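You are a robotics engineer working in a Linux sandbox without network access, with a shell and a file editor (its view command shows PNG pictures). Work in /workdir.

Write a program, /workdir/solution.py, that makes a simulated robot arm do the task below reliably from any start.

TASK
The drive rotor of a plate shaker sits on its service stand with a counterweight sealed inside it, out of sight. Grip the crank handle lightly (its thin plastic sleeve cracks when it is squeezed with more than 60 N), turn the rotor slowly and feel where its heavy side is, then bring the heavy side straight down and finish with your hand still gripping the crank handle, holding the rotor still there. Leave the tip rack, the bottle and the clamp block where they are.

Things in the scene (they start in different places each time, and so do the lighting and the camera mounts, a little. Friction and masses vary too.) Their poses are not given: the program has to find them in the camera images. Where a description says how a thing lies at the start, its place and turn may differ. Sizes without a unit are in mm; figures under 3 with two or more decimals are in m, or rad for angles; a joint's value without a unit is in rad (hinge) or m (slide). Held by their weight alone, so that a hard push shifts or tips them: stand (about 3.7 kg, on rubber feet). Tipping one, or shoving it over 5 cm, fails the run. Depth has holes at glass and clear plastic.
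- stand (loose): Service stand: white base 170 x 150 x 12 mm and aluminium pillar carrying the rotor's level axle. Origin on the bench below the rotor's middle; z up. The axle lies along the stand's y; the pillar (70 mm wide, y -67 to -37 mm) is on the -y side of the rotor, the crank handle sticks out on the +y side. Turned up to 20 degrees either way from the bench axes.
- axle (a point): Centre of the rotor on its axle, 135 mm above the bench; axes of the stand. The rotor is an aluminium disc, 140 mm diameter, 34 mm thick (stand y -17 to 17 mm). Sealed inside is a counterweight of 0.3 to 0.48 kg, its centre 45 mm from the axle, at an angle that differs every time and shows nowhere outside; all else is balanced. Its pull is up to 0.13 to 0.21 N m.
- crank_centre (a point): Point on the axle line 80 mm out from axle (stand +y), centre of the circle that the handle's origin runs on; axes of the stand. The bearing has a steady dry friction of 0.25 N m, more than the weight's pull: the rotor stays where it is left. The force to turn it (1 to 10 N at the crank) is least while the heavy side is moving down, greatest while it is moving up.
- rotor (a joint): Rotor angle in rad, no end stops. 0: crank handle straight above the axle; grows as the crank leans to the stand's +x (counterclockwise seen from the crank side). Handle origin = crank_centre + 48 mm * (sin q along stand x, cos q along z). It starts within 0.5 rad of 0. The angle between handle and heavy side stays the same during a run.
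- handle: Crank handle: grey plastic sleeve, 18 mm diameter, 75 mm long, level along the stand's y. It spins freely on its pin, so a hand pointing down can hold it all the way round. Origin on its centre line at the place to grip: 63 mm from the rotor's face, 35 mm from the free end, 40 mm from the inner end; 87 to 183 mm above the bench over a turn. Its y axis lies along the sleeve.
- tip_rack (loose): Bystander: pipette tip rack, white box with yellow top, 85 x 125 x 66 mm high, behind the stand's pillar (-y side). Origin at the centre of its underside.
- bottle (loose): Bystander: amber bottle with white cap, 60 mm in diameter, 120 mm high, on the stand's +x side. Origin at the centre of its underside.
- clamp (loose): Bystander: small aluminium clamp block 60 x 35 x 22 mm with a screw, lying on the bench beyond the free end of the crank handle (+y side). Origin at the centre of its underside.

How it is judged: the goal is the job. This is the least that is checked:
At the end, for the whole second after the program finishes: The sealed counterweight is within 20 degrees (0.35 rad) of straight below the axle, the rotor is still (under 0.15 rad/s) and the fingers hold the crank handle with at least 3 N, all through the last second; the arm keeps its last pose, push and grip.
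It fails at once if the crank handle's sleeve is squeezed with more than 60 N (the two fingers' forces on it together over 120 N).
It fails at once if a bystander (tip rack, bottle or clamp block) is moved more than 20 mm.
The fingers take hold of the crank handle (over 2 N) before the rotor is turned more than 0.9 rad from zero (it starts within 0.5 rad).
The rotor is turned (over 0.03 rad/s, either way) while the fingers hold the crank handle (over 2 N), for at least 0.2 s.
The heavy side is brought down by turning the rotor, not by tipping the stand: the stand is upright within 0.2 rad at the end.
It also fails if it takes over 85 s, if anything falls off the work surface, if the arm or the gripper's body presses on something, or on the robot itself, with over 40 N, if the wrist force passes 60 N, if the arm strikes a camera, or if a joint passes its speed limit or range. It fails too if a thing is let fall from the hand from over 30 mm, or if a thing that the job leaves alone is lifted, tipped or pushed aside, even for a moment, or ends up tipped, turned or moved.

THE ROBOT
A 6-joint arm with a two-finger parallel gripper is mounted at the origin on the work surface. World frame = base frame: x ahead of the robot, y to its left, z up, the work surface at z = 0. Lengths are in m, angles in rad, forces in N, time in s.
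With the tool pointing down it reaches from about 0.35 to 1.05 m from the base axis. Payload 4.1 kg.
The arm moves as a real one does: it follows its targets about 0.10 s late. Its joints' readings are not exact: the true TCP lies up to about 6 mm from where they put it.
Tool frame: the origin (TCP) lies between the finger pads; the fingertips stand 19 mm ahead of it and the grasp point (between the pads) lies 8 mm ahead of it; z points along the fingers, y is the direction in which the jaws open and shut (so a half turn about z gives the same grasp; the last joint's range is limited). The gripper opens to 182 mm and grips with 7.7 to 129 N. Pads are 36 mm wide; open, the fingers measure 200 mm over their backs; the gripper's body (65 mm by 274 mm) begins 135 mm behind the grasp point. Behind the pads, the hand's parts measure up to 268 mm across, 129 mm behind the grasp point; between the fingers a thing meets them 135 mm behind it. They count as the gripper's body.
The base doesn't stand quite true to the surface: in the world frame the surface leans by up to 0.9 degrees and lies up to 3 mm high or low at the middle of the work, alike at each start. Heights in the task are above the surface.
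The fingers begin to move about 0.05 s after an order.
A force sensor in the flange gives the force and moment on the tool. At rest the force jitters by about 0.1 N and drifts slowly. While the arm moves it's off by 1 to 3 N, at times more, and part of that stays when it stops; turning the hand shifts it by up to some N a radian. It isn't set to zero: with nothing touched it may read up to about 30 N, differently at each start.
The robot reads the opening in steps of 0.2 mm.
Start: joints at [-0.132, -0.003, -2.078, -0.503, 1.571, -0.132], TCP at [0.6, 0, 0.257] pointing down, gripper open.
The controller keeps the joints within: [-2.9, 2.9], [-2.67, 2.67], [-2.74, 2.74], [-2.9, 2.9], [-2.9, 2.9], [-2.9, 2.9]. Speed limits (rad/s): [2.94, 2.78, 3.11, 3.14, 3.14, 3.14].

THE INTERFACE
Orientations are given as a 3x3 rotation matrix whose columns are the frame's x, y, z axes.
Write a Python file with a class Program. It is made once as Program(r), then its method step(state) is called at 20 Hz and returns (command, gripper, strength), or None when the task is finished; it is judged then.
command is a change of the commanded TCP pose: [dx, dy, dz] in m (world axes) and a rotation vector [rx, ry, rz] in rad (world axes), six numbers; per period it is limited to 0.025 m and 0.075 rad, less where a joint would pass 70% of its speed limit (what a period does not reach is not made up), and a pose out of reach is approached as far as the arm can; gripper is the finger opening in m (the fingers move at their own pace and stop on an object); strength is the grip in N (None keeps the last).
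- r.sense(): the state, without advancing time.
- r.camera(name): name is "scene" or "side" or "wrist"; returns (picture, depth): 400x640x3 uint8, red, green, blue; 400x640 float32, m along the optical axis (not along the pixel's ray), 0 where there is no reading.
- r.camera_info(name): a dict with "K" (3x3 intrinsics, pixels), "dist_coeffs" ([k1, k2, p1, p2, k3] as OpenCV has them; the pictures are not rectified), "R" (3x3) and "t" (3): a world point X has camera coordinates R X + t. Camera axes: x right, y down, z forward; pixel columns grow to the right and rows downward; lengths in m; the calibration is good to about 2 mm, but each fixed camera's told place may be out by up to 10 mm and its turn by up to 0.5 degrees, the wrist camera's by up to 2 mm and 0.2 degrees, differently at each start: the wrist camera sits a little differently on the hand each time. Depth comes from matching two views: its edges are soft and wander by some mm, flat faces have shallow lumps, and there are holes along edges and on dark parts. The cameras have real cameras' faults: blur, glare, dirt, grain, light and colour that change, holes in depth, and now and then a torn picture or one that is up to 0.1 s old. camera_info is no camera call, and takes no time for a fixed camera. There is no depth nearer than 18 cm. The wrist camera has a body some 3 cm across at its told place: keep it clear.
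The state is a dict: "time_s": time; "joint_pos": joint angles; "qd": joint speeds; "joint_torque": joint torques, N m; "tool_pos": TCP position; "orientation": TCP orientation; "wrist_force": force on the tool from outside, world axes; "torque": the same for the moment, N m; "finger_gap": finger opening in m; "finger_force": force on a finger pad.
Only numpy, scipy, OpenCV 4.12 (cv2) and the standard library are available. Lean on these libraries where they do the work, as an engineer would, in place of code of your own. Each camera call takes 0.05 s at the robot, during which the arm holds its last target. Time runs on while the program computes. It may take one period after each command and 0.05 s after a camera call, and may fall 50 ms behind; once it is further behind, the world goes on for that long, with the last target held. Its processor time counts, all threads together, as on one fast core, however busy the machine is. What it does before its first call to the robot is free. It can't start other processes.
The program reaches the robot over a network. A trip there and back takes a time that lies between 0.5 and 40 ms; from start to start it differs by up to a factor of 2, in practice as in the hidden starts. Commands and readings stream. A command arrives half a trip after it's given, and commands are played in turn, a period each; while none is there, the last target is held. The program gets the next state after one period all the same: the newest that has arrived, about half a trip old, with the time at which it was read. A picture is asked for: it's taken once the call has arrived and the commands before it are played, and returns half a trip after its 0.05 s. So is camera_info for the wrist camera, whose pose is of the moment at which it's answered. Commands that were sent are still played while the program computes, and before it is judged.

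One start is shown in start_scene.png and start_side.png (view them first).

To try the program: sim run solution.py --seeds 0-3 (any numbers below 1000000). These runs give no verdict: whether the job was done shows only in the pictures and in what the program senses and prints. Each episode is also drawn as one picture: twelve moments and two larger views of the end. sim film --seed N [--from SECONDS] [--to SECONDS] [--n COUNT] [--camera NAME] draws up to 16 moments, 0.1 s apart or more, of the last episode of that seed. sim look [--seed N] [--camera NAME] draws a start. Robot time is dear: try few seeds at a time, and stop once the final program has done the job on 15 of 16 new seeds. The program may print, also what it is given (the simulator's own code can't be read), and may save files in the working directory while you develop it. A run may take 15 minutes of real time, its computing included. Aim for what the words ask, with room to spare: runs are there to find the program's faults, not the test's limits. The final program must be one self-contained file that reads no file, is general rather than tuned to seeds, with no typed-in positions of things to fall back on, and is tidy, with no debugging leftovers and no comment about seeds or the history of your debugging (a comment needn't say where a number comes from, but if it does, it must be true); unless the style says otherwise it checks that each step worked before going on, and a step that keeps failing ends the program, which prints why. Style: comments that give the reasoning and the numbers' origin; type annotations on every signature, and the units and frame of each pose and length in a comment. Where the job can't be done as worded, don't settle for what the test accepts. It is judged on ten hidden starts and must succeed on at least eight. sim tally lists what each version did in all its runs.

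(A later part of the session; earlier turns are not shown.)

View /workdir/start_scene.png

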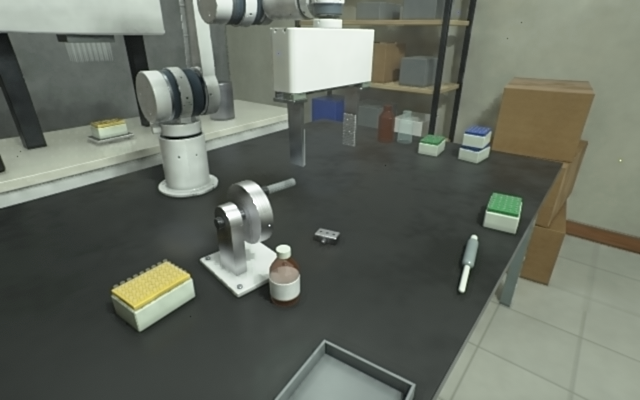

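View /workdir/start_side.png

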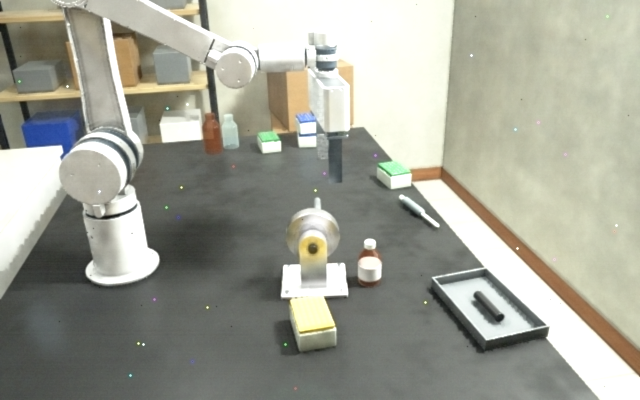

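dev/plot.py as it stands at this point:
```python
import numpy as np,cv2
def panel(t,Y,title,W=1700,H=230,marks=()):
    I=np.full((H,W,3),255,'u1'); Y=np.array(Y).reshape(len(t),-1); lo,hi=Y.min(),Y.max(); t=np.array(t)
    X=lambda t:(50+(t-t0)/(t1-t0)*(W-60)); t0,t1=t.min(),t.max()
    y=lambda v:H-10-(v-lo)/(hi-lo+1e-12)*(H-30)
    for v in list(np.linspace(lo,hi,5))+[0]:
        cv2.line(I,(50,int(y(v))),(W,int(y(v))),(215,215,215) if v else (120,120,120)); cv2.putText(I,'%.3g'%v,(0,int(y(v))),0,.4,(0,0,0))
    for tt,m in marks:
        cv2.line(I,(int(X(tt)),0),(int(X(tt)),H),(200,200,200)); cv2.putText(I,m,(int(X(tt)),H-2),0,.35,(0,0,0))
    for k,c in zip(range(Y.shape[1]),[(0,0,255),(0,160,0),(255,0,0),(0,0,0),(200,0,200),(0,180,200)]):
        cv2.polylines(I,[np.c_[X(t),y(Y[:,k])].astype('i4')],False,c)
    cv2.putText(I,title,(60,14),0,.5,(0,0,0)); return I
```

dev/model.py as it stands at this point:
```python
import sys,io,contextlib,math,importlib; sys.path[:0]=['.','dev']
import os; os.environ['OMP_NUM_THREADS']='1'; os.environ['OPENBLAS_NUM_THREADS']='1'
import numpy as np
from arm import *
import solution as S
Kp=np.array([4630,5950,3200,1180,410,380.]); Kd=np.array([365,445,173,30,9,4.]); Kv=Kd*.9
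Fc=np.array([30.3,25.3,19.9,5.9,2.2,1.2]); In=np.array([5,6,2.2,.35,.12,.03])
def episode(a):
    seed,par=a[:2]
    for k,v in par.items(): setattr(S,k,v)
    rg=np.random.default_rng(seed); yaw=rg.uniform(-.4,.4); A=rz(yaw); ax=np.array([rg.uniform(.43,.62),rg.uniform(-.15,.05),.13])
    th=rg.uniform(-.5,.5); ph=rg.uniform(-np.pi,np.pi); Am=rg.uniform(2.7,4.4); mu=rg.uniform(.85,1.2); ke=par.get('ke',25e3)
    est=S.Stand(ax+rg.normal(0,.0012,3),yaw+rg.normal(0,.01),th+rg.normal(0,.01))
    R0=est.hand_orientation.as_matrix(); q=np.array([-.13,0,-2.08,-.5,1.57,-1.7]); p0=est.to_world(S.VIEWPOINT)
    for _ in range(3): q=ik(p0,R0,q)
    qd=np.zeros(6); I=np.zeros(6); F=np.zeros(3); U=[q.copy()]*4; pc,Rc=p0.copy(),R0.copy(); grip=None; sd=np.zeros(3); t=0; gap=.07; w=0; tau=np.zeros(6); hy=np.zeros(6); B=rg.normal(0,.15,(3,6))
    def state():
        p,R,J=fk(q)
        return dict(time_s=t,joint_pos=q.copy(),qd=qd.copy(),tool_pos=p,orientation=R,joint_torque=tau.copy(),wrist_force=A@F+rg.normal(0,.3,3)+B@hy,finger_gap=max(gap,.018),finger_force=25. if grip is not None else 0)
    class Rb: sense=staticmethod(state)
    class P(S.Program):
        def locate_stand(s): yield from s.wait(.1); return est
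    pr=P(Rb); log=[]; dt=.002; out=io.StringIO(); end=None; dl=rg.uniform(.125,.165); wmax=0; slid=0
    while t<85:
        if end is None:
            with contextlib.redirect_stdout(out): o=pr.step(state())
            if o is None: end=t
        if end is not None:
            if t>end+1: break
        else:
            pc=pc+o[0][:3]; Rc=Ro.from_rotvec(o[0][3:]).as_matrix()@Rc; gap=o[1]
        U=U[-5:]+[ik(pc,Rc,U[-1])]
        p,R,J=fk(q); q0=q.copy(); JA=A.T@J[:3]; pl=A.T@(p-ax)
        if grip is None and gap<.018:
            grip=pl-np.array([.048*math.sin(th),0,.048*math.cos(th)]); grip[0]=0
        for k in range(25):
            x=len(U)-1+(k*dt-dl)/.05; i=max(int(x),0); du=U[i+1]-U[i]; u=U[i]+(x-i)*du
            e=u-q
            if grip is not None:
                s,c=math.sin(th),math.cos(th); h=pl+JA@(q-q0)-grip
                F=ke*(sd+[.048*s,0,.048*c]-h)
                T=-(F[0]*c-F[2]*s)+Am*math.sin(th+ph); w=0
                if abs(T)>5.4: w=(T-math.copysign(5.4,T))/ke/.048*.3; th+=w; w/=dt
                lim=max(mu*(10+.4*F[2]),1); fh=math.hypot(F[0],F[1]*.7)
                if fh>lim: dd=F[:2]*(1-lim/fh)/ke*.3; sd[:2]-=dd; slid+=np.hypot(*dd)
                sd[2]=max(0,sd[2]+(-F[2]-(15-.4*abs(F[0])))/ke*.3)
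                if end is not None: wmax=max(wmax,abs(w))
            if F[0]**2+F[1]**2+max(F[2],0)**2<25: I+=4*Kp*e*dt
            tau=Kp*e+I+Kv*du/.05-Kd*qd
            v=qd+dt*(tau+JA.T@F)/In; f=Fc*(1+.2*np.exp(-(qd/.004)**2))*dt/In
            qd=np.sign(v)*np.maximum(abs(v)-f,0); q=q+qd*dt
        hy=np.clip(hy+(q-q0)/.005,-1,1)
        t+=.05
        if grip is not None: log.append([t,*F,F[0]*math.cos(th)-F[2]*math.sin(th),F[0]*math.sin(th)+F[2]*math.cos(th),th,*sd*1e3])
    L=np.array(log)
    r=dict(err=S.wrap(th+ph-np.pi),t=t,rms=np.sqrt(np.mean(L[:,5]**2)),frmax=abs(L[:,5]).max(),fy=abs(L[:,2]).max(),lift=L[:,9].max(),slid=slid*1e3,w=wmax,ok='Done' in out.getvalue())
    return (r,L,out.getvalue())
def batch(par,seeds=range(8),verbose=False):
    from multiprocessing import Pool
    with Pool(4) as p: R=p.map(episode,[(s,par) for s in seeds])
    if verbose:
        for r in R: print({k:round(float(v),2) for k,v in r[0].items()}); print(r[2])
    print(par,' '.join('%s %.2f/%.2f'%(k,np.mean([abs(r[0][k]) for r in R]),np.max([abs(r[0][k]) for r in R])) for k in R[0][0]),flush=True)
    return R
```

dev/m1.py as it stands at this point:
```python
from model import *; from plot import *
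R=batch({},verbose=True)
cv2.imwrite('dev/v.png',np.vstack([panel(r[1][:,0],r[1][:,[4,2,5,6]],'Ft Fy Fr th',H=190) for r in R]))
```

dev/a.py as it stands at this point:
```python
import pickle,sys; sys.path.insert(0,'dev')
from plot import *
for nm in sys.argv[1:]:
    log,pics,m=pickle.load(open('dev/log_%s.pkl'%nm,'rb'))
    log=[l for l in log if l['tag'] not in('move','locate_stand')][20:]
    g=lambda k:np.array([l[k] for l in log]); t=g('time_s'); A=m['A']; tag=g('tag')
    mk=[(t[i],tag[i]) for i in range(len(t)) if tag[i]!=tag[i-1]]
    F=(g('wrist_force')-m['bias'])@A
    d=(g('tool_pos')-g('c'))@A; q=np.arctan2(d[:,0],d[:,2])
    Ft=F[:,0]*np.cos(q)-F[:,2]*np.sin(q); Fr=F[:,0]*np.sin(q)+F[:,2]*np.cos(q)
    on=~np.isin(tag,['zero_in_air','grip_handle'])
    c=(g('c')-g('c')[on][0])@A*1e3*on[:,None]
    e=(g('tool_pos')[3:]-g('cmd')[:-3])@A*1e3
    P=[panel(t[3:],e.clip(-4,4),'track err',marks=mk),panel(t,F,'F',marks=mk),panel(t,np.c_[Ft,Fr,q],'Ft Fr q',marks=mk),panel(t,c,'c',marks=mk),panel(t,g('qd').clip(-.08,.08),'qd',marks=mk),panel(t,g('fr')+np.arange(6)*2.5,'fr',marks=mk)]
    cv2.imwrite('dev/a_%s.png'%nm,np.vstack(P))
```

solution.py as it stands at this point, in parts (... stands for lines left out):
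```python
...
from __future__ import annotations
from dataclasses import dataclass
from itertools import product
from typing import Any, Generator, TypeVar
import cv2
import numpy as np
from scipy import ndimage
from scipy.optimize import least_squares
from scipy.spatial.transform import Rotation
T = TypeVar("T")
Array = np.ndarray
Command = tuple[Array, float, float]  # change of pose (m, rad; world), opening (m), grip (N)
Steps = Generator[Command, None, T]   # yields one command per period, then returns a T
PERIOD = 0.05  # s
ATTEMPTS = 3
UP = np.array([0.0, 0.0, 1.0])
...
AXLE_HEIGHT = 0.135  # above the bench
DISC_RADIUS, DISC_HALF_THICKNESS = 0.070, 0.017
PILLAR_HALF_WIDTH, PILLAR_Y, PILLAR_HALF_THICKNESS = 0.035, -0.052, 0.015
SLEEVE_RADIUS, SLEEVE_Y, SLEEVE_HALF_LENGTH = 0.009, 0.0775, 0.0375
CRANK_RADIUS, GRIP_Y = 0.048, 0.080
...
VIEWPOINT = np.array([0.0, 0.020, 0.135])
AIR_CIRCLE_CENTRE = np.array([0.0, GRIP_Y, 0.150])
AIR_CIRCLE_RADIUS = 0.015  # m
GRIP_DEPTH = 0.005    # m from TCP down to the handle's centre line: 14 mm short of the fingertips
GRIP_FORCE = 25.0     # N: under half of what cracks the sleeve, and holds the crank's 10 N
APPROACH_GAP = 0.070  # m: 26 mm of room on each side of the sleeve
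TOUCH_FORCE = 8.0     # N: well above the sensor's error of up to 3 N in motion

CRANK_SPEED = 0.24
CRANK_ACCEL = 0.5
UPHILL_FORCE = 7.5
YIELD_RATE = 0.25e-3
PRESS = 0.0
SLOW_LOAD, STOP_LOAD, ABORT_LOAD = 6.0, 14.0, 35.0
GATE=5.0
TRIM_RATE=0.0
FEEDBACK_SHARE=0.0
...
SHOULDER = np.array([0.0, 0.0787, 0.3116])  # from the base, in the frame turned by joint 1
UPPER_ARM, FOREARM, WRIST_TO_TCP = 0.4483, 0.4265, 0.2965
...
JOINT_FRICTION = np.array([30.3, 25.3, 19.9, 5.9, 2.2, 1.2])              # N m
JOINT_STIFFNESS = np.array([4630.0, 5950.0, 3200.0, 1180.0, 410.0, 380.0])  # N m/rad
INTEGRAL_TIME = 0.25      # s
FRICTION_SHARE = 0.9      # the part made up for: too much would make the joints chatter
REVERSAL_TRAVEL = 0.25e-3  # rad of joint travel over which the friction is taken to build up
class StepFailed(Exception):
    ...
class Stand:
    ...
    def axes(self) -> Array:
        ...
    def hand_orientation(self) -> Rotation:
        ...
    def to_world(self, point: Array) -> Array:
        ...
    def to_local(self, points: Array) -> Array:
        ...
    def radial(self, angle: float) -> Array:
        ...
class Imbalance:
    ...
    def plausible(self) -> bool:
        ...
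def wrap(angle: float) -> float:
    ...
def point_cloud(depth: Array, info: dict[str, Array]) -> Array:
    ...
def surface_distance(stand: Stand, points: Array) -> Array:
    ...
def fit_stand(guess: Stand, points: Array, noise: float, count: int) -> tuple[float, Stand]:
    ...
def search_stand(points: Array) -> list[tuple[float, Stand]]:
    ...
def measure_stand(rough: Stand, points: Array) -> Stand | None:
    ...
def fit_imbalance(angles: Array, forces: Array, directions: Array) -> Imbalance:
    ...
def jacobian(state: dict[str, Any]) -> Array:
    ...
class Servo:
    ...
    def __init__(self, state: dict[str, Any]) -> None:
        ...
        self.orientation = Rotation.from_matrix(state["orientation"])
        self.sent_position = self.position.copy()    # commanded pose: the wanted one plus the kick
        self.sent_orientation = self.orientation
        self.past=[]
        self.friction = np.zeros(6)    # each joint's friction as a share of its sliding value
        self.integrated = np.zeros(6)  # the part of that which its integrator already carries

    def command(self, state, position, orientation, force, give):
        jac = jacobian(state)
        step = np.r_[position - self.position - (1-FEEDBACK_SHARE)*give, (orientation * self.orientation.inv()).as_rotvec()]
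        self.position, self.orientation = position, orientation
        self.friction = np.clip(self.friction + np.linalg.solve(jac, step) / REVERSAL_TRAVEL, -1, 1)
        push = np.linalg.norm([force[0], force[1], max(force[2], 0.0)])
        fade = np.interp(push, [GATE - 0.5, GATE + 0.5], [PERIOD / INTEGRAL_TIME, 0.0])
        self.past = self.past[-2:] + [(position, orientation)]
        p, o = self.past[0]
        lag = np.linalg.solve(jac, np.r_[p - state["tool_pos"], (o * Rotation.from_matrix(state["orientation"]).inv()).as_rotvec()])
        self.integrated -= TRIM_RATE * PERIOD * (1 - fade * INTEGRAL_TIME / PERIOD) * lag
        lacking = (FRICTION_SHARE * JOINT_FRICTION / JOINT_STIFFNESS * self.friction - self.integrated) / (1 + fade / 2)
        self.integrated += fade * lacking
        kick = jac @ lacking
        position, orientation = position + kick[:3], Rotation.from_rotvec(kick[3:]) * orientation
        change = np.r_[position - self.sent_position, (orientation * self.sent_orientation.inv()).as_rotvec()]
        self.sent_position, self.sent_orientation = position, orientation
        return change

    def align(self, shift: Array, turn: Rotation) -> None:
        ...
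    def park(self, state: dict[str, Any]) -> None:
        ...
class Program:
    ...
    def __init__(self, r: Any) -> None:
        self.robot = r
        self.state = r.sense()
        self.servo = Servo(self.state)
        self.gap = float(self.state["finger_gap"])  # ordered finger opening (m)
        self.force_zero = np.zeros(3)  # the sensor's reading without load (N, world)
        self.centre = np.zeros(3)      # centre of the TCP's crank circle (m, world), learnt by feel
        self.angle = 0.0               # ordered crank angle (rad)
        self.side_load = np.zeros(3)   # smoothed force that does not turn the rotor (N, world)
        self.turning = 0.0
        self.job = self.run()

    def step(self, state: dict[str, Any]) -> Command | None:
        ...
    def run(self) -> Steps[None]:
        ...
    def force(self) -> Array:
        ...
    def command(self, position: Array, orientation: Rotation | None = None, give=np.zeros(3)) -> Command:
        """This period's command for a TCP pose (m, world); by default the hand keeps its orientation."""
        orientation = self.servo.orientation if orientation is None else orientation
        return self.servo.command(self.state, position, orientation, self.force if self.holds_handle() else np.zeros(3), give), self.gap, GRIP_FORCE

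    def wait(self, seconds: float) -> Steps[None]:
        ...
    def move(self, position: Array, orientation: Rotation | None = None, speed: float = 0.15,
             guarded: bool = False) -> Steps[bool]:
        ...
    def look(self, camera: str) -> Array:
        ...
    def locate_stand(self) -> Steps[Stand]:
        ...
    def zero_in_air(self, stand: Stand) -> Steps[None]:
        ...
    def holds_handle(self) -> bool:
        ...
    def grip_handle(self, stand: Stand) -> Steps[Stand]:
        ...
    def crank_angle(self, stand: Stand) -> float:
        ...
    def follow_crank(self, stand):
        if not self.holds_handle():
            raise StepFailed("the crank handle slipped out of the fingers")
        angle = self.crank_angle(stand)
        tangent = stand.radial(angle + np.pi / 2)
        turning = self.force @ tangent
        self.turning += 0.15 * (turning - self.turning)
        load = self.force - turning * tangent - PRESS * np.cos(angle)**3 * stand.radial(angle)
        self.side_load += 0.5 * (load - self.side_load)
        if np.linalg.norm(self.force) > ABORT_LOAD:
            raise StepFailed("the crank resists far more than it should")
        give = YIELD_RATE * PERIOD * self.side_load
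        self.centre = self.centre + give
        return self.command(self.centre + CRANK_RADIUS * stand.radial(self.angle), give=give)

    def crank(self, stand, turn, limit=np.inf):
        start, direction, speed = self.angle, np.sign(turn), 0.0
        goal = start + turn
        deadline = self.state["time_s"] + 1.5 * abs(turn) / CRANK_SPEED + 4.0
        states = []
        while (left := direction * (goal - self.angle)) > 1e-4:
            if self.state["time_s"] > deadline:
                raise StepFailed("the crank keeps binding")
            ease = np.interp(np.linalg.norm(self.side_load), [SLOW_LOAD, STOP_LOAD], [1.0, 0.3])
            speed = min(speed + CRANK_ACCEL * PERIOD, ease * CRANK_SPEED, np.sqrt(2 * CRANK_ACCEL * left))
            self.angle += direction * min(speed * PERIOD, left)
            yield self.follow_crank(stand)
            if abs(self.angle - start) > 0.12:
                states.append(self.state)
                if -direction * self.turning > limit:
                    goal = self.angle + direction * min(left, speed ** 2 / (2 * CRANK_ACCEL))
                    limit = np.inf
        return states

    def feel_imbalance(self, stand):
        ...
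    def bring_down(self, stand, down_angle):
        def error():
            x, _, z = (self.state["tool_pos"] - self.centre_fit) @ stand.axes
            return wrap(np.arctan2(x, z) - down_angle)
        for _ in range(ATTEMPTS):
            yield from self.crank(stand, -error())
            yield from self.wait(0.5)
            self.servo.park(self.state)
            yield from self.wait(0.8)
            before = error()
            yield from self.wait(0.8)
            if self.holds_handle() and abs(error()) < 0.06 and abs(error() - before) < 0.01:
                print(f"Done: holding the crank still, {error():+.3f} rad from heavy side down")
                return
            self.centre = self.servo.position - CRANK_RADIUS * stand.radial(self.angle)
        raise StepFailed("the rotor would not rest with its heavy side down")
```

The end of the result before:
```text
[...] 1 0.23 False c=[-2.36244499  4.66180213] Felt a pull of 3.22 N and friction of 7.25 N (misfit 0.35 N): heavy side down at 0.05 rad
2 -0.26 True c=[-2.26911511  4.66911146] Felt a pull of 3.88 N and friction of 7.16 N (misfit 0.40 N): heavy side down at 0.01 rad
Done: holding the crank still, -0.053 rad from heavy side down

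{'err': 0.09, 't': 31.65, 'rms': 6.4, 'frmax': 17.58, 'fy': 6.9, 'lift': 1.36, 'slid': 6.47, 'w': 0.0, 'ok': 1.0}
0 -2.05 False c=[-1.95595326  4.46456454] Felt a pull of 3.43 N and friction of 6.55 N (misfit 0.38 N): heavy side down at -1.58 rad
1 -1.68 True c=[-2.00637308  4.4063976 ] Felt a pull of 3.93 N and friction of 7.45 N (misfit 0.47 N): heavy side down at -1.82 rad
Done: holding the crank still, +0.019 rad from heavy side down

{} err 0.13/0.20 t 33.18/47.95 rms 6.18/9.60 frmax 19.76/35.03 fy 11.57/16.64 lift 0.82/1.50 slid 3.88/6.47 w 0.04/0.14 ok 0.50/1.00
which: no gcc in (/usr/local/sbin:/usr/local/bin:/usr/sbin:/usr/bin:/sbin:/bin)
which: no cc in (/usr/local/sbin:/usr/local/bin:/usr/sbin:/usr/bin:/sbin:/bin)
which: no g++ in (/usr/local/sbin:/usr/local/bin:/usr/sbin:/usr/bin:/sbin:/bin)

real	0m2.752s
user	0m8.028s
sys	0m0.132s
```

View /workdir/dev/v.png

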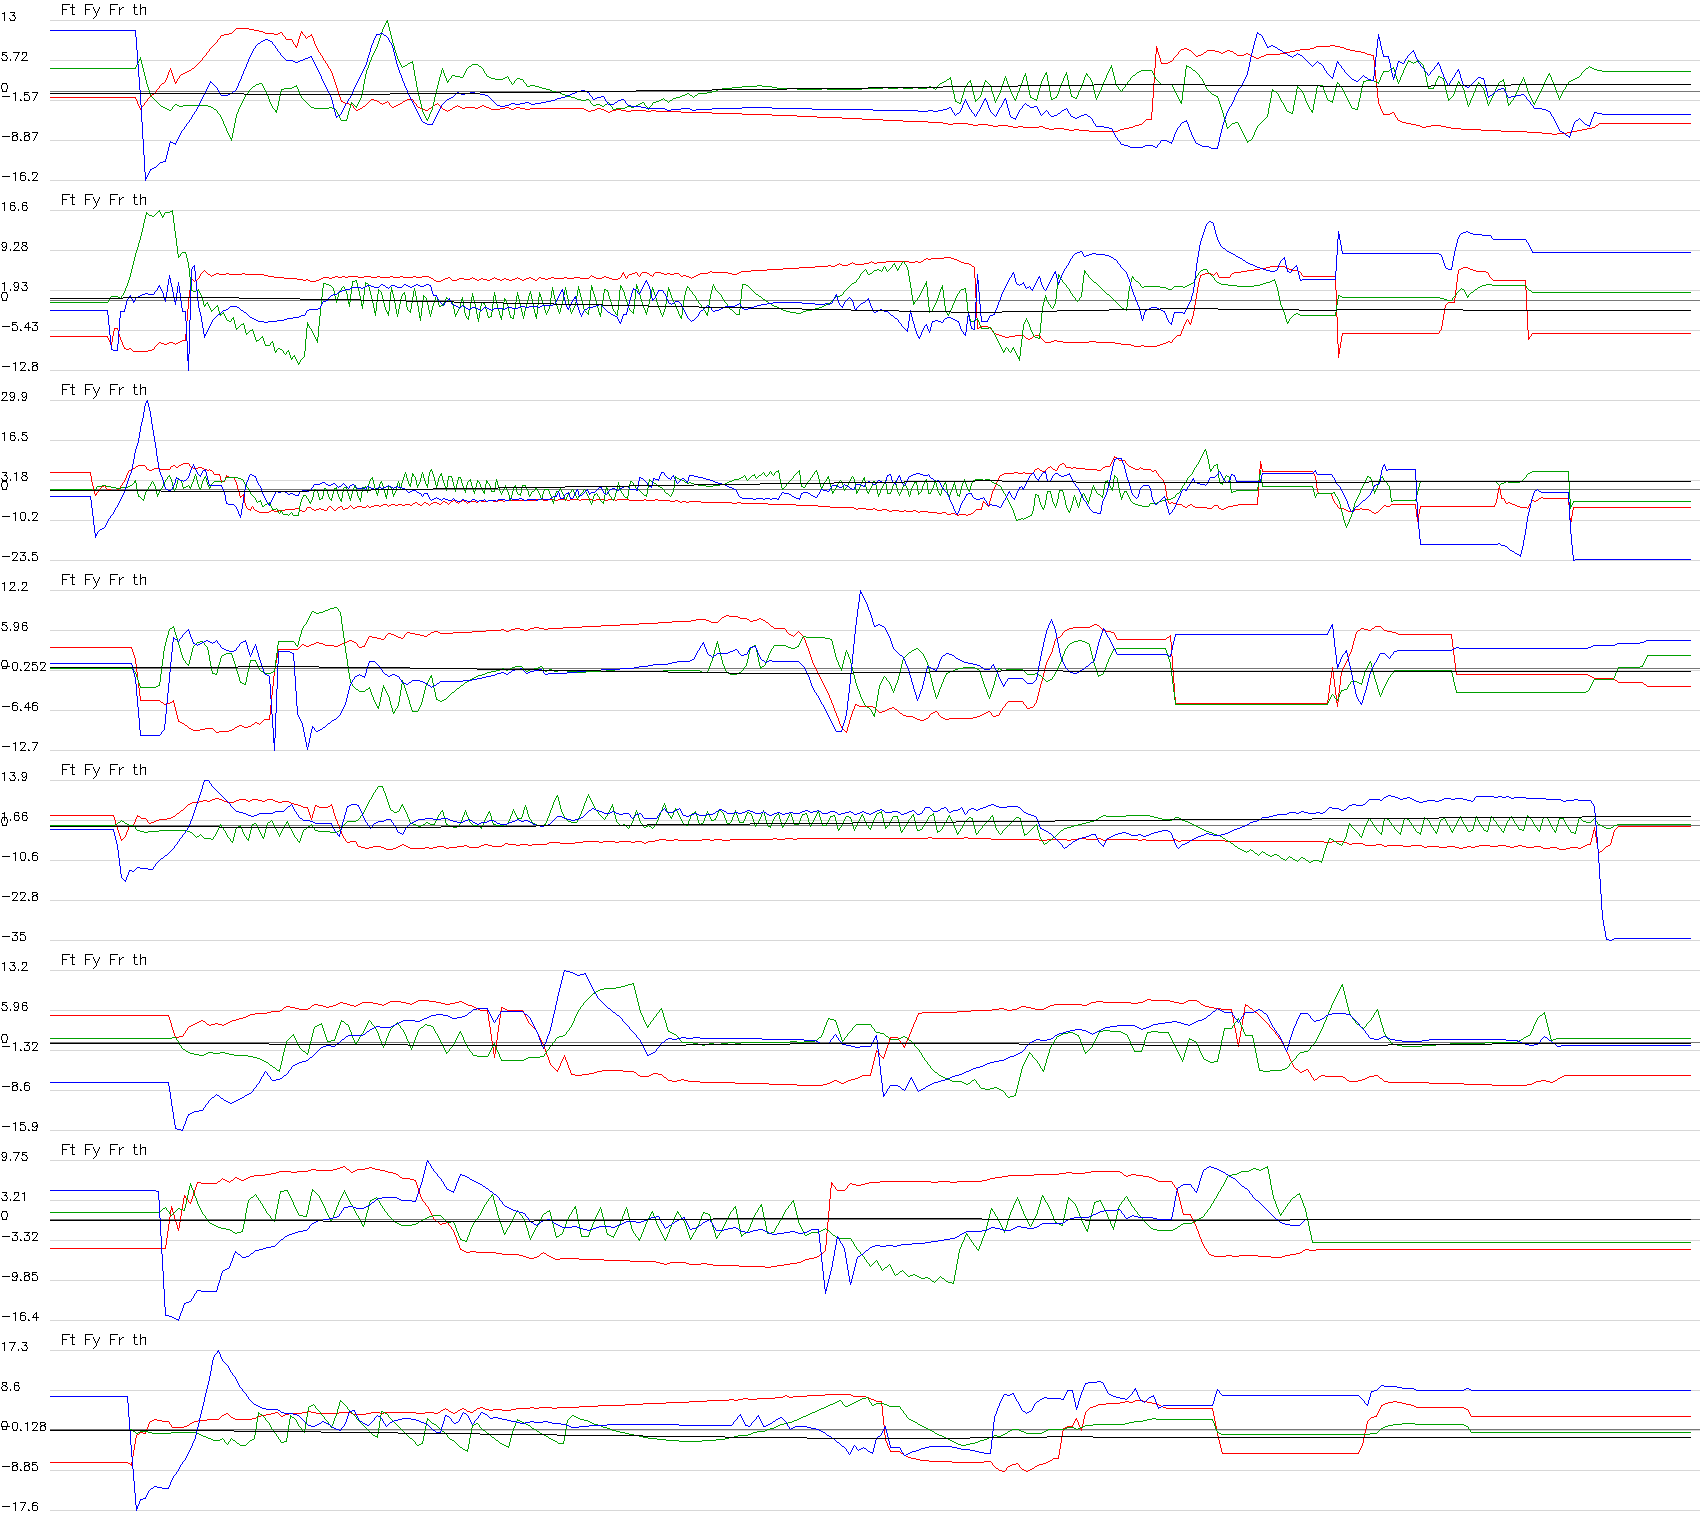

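```bash
cd /workdir; python3 - <<'E'
s=open('dev/model.py').read()
s=s.replace("/ke/.048*.3","/ke/.048*.9").replace("/ke*.3","/ke*.9").replace("5.4","5.2")
open('dev/model.py','w').write(s)
s=open('/workdir/solution.py').read()
def rep(a,b):
    global s
    assert s.count(a)==1,a
    s=s.replace(a,b)
def between(a,b,new):
    global s
    i=s.index(a); j=s.index(b,i) if b else len(s)
    s=s[:i]+new+s[j:]
rep("UPHILL_FORCE = 7.5","UPHILL_FORCE = 8.0\nOBSERVE=0.0\nSKIP=0.001\nJOINT_DAMPING=np.array([365,445,173,30,9,4.])")
between("    def command(self, state, position","    def align",'''    def command(self, state, position, orientation, force, give, expected):
        jac = jacobian(state)
        step = np.r_[position - self.position - (1-FEEDBACK_SHARE)*give, (orientation * self.orientation.inv()).as_rotvec()]
        self.position, self.orientation = position, orientation
        self.friction = np.clip(self.friction + np.linalg.solve(jac, step) / REVERSAL_TRAVEL, -1, 1)
        push = np.linalg.norm([force[0], force[1], max(force[2], 0.0)])
        fade = np.interp(push, [GATE - 0.5, GATE + 0.5], [PERIOD / INTEGRAL_TIME, 0.0])
        if len(self.past)==5:
            p, o, sp, so, kick, integ = self.past[2]
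            now = Rotation.from_matrix(state["orientation"]).inv()
            lag = np.linalg.solve(jac, np.r_[p - state["tool_pos"], (o * now).as_rotvec()])
            self.integrated = self.integrated - TRIM_RATE * PERIOD * (1 - fade * INTEGRAL_TIME / PERIOD) * lag
            e = lag + kick
            seen = state["joint_torque"] / JOINT_STIFFNESS - e
            calm = np.ptp([x[4] for x in self.past[:4]], axis=0) < SKIP
            fix = OBSERVE * calm * (seen - integ)
            self.integrated = self.integrated + fix
            for x in self.past: x[5] = x[5] + fix
        lacking = ((FRICTION_SHARE * JOINT_FRICTION * self.friction - LOADFF * jac[:3].T @ expected) / JOINT_STIFFNESS - self.integrated) / (1 + fade / 2)
        self.past = self.past[-4:] + [[position, orientation, 0, 0, lacking, self.integrated + fade * lacking / 2]]
        self.integrated = self.integrated + fade * lacking
        kick = jac @ lacking
        position, orientation = position + kick[:3], Rotation.from_rotvec(kick[3:]) * orientation
        change = np.r_[position - self.sent_position, (orientation * self.sent_orientation.inv()).as_rotvec()]
        self.sent_position, self.sent_orientation = position, orientation
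        return change

''')
rep("np.zeros(3), give)","np.zeros(3), give, self.expected)")
rep("        self.turning = 0.0\n","        self.turning = 0.0; self.expected=np.zeros(3); self.drag=0.0\n")
rep("        give = YIELD","        self.expected = self.drag * tangent + PRESS * np.cos(angle)**3 * stand.radial(angle)\n        give = YIELD")
rep("            yield self.follow_crank(stand)\n","            self.drag += 0.3*(-direction*5.5-self.drag)\n            yield self.follow_crank(stand)\n")
rep("            self.servo.park(self.state)\n","")
rep("            self.centre = self.servo.position - CRANK_RADIUS * stand.radial(self.angle)\n","")
open('/workdir/solution.py','w').write(s)
E
cat > dev/m2.py <<'E'
from model import *
for p in [{},dict(TRIM_RATE=2),dict(LOADFF=1),dict(OBSERVE=.3),dict(OBSERVE=.3,LOADFF=1),dict(OBSERVE=.3,LOADFF=1,SKIP=.003),dict(OBSERVE=.6,LOADFF=1,SKIP=.003),dict(OBSERVE=.3,LOADFF=1,SKIP=.1),
  dict(OBSERVE=.3,LOADFF=1,SKIP=.003,FRICTION_SHARE=1),dict(OBSERVE=.3,LOADFF=1,SKIP=.003,YIELD_RATE=.15e-3),dict(OBSERVE=.3,LOADFF=1,SKIP=.003,YIELD_RATE=.4e-3),dict(OBSERVE=.3,LOADFF=1,SKIP=.003,FEEDBACK_SHARE=1),dict(OBSERVE=.3,LOADFF=1,SKIP=.003,FEEDBACK_SHARE=.3),dict(FRICTION_SHARE=0)]: batch(p,range(16))
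E
time python3 dev/m2.py
```

```text
{} err 0.05/0.22 t 43.46/55.50 rms 4.87/7.91 frmax 18.37/32.40 fy 12.01/17.23 lift 0.76/1.45 slid 5.11/23.73 w 0.00/0.00 ok 1.00/1.00
{'TRIM_RATE': 2} err 0.89/3.08 t 32.12/52.65 rms 11.31/26.83 frmax 24.71/43.69 fy 11.71/19.64 lift 0.92/1.84 slid 6.82/32.53 w 0.10/0.41 ok 0.62/1.00
{'LOADFF': 1} err 0.04/0.09 t 42.73/53.30 rms 3.74/5.52 frmax 14.27/17.01 fy 11.94/15.90 lift 0.62/2.02 slid 2.65/4.76 w 0.00/0.00 ok 0.94/1.00
{'OBSERVE': 0.3} err 0.06/0.44 t 42.92/53.40 rms 3.17/5.31 frmax 13.65/21.25 fy 10.55/13.08 lift 0.14/0.66 slid 2.35/6.98 w 0.02/0.28 ok 0.94/1.00
{'OBSERVE': 0.3, 'LOADFF': 1} err 0.03/0.08 t 41.03/51.20 rms 2.82/3.90 frmax 12.84/17.63 fy 11.20/14.02 lift 0.11/0.53 slid 1.65/4.20 w 0.00/0.00 ok 1.00/1.00
{'OBSERVE': 0.3, 'LOADFF': 1, 'SKIP': 0.003} err 0.04/0.08 t 40.64/51.20 rms 2.72/3.42 frmax 12.59/18.19 fy 10.81/14.21 lift 0.12/0.48 slid 1.25/2.86 w 0.00/0.00 ok 1.00/1.00
{'OBSERVE': 0.6, 'LOADFF': 1, 'SKIP': 0.003} err 0.09/0.92 t 41.25/50.90 rms 3.24/5.42 frmax 12.70/17.83 fy 11.20/12.72 lift 0.14/0.74 slid 2.37/11.15 w 0.01/0.17 ok 0.94/1.00
{'OBSERVE': 0.3, 'LOADFF': 1, 'SKIP': 0.1} err 0.04/0.10 t 40.68/51.15 rms 2.60/3.20 frmax 12.54/15.49 fy 11.07/13.40 lift 0.11/0.50 slid 1.23/3.23 w 0.00/0.00 ok 1.00/1.00
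{'OBSERVE': 0.3, 'LOADFF': 1, 'SKIP': 0.003, 'FRICTION_SHARE': 1} err 0.03/0.11 t 40.56/50.80 rms 2.68/4.65 frmax 12.32/16.57 fy 10.28/13.15 lift 0.11/0.40 slid 1.21/3.05 w 0.00/0.00 ok 1.00/1.00
{'OBSERVE': 0.3, 'LOADFF': 1, 'SKIP': 0.003, 'YIELD_RATE': 0.00015} err 0.03/0.07 t 40.65/51.45 rms 2.66/3.54 frmax 11.75/15.33 fy 11.34/13.39 lift 0.07/0.31 slid 1.15/2.86 w 0.00/0.00 ok 1.00/1.00
{'OBSERVE': 0.3, 'LOADFF': 1, 'SKIP': 0.003, 'YIELD_RATE': 0.0004} err 0.04/0.08 t 40.81/51.10 rms 3.13/5.12 frmax 13.54/25.14 fy 10.93/14.86 lift 0.18/0.90 slid 1.72/5.01 w 0.00/0.00 ok 1.00/1.00
{'OBSERVE': 0.3, 'LOADFF': 1, 'SKIP': 0.003, 'FEEDBACK_SHARE': 1} err 0.04/0.08 t 40.50/50.85 rms 2.68/3.32 frmax 12.66/15.19 fy 11.22/14.20 lift 0.10/0.48 slid 1.56/4.29 w 0.00/0.00 ok 1.00/1.00
{'OBSERVE': 0.3, 'LOADFF': 1, 'SKIP': 0.003, 'FEEDBACK_SHARE': 0.3} err 0.04/0.08 t 40.59/51.20 rms 2.73/3.78 frmax 12.01/15.17 fy 10.87/12.81 lift 0.11/0.47 slid 1.28/3.01 w 0.00/0.00 ok 1.00/1.00
{'FRICTION_SHARE': 0} err 0.30/0.85 t 47.75/65.20 rms 6.79/9.27 frmax 21.87/29.45 fy 13.34/16.91 lift 1.77/4.73 slid 15.52/40.79 w 0.03/0.11 ok 0.38/1.00

real	1m20.720s
user	4m49.503s
sys	0m0.612s
```

```bash
cd /workdir; cat > dev/m2.py <<'E'
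from model import *; from plot import *
b=dict(OBSERVE=.3,LOADFF=1,SKIP=1,FRICTION_SHARE=1,YIELD_RATE=.2e-3)
for p in [{},dict(FEEDBACK_SHARE=1),dict(FRICTION_SHARE=1.1),dict(REVERSAL_TRAVEL=.1e-3),dict(REVERSAL_TRAVEL=.1e-3,FEEDBACK_SHARE=1),dict(REVERSAL_TRAVEL=.5e-3,FEEDBACK_SHARE=1),dict(PRESS=4),dict(OBSERVE=.2),dict(ke=50e3),dict(ke=50e3,FEEDBACK_SHARE=1),dict(ke=12e3),dict(ke=12e3,FEEDBACK_SHARE=1)]:
    R=batch({**b,**p},range(16))
    if not p: cv2.imwrite('dev/v.png',np.vstack([panel(r[1][:,0],r[1][:,[4,2,5,6]],'Ft Fy Fr th',H=190) for r in R[:8]]))
E
python3 dev/m2.py | sed 's/.*0.0002//'; cat > dev/grav.py <<'E'
import pickle,sys; sys.path.insert(0,'dev')
import numpy as np
np.set_printoptions(precision=3,suppress=True,linewidth=150)
L=[l for n in('43408','bad2') for l in pickle.load(open('dev/log_%s.pkl'%n,'rb'))[0] if l['finger_force']<.1]
g=lambda k:np.array([l[k] for l in L]); q=g('joint_pos');qd=g('qd');tau=g('joint_torque'); acc=np.gradient(qd,axis=0)/.05
a=q[:,1];b=a-q[:,2]
print(q.min(0),q.max(0), tau[0])
for j,X in[(0,[]),(1,[np.sin(a),np.sin(b)]),(2,[np.sin(b)]),(3,[]),(5,[])]:
    s=(abs(qd[:,j])>(.02 if j in(1,2,3) else .005))&(abs(acc[:,1:4]).max(1)<.1)&(abs(qd[:,j])<.2)
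    M=np.array([np.sign(qd[:,j]),qd[:,j],np.ones(len(a))]+X).T[s]; c=np.linalg.lstsq(M,tau[s,j],rcond=None)[0]; print(j,s.sum(),c,np.std(M@c-tau[s,j]))
    if j in (1,2,3):
      for lo,hi in[(.003,.01),(.01,.02),(.02,.04),(.04,.08)]:
        s=(abs(qd[:,j])>lo)&(abs(qd[:,j])<hi)&(abs(acc[:,1:4]).max(1)<.1); M=np.array([np.ones(len(a))]+X).T; print('   ',lo,np.median(((tau[:,j]-M@c[2:])*np.sign(qd[:,j]))[s]))
print(tau[:,4].min(),tau[:,4].max())
E
python3 dev/grav.py
```

View /workdir/dev/v.png

```text
} err 0.03/0.10 t 40.44/50.85 rms 2.52/4.56 frmax 11.89/13.61 fy 10.84/14.59 lift 0.11/0.50 slid 1.14/2.99 w 0.00/0.00 ok 1.00/1.00
, 'FEEDBACK_SHARE': 1} err 0.03/0.06 t 40.22/50.80 rms 2.43/3.23 frmax 11.65/14.26 fy 10.57/13.03 lift 0.13/0.55 slid 1.25/3.05 w 0.00/0.00 ok 1.00/1.00
} err 0.02/0.05 t 40.12/50.50 rms 2.54/4.43 frmax 12.42/14.73 fy 9.82/12.94 lift 0.11/0.69 slid 1.25/3.68 w 0.00/0.00 ok 1.00/1.00
, 'REVERSAL_TRAVEL': 0.0001} err 0.03/0.08 t 40.87/50.80 rms 2.62/4.09 frmax 13.14/19.79 fy 10.84/13.41 lift 0.05/0.20 slid 1.33/3.00 w 0.00/0.00 ok 1.00/1.00
, 'REVERSAL_TRAVEL': 0.0001, 'FEEDBACK_SHARE': 1} err 0.03/0.06 t 40.56/51.55 rms 2.75/3.90 frmax 14.00/21.57 fy 11.18/18.17 lift 0.13/0.56 slid 1.87/8.05 w 0.00/0.00 ok 1.00/1.00
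, 'REVERSAL_TRAVEL': 0.0005, 'FEEDBACK_SHARE': 1} err 0.03/0.06 t 40.48/51.00 rms 2.58/3.40 frmax 12.13/14.28 fy 10.08/12.66 lift 0.11/0.60 slid 1.19/2.85 w 0.00/0.00 ok 1.00/1.00
, 'PRESS': 4} err 0.03/0.07 t 40.42/50.80 rms 3.35/4.19 frmax 12.82/17.22 fy 10.97/15.28 lift 0.05/0.35 slid 1.13/3.08 w 0.00/0.00 ok 1.00/1.00
} err 0.03/0.10 t 40.66/50.80 rms 2.54/3.43 frmax 12.00/14.57 fy 11.27/13.59 lift 0.11/0.50 slid 1.22/3.11 w 0.00/0.00 ok 1.00/1.00
, 'ke': 50000.0} err 0.03/0.07 t 36.68/46.85 rms 3.38/4.89 frmax 14.36/23.00 fy 11.20/13.89 lift 0.27/0.99 slid 2.41/5.95 w 0.00/0.00 ok 1.00/1.00
, 'ke': 50000.0, 'FEEDBACK_SHARE': 1} err 0.03/0.07 t 36.59/45.45 rms 3.39/5.02 frmax 14.19/17.60 fy 11.30/14.11 lift 0.22/0.79 slid 2.27/5.95 w 0.00/0.00 ok 1.00/1.00
, 'ke': 12000.0} err 0.03/0.06 t 42.98/52.20 rms 1.69/2.36 frmax 8.43/11.27 fy 8.69/12.48 lift 0.00/0.00 slid 0.56/1.47 w 0.00/0.00 ok 1.00/1.00
, 'ke': 12000.0, 'FEEDBACK_SHARE': 1} err 0.03/0.06 t 42.97/52.10 rms 1.67/2.08 frmax 8.56/11.73 fy 7.52/12.61 lift 0.00/0.00 slid 0.59/1.47 w 0.01/0.10 ok 1.00/1.00
[-0.246 -0.406 -2.409 -0.728  1.57  -1.833] [ 0.08   0.077 -1.924 -0.309  1.573 -0.131] [ -0.095 -28.631  28.678  -6.47   -0.011   0.007]
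0 185 [29.266 47.725 -0.462] 4.941227564143457
1 415 [ 22.75   39.084  -9.121 -54.793 -22.799] 0.7128989485539806
    0.003 22.60911027671952
    0.01 23.008391511781348
    0.02 23.65456268898673
    0.04 25.15672826919549
2 394 [18.69  16.088  8.471 23.286] 0.26510263751277574
    0.003 18.710072613766897
    0.01 18.893892417202757
    0.02 19.289432959344555
    0.04 19.619628613894697
3 423 [ 5.734  2.366 -6.521] 0.029374290916687917
    0.003 5.762769647832162
    0.01 5.783640818576886
    0.02 5.817843217417145
    0.04 5.861929239838396
5 184 [1.179 1.673 0.002] 0.05356062217241722
-2.6961355545490426 2.657557090220129
```

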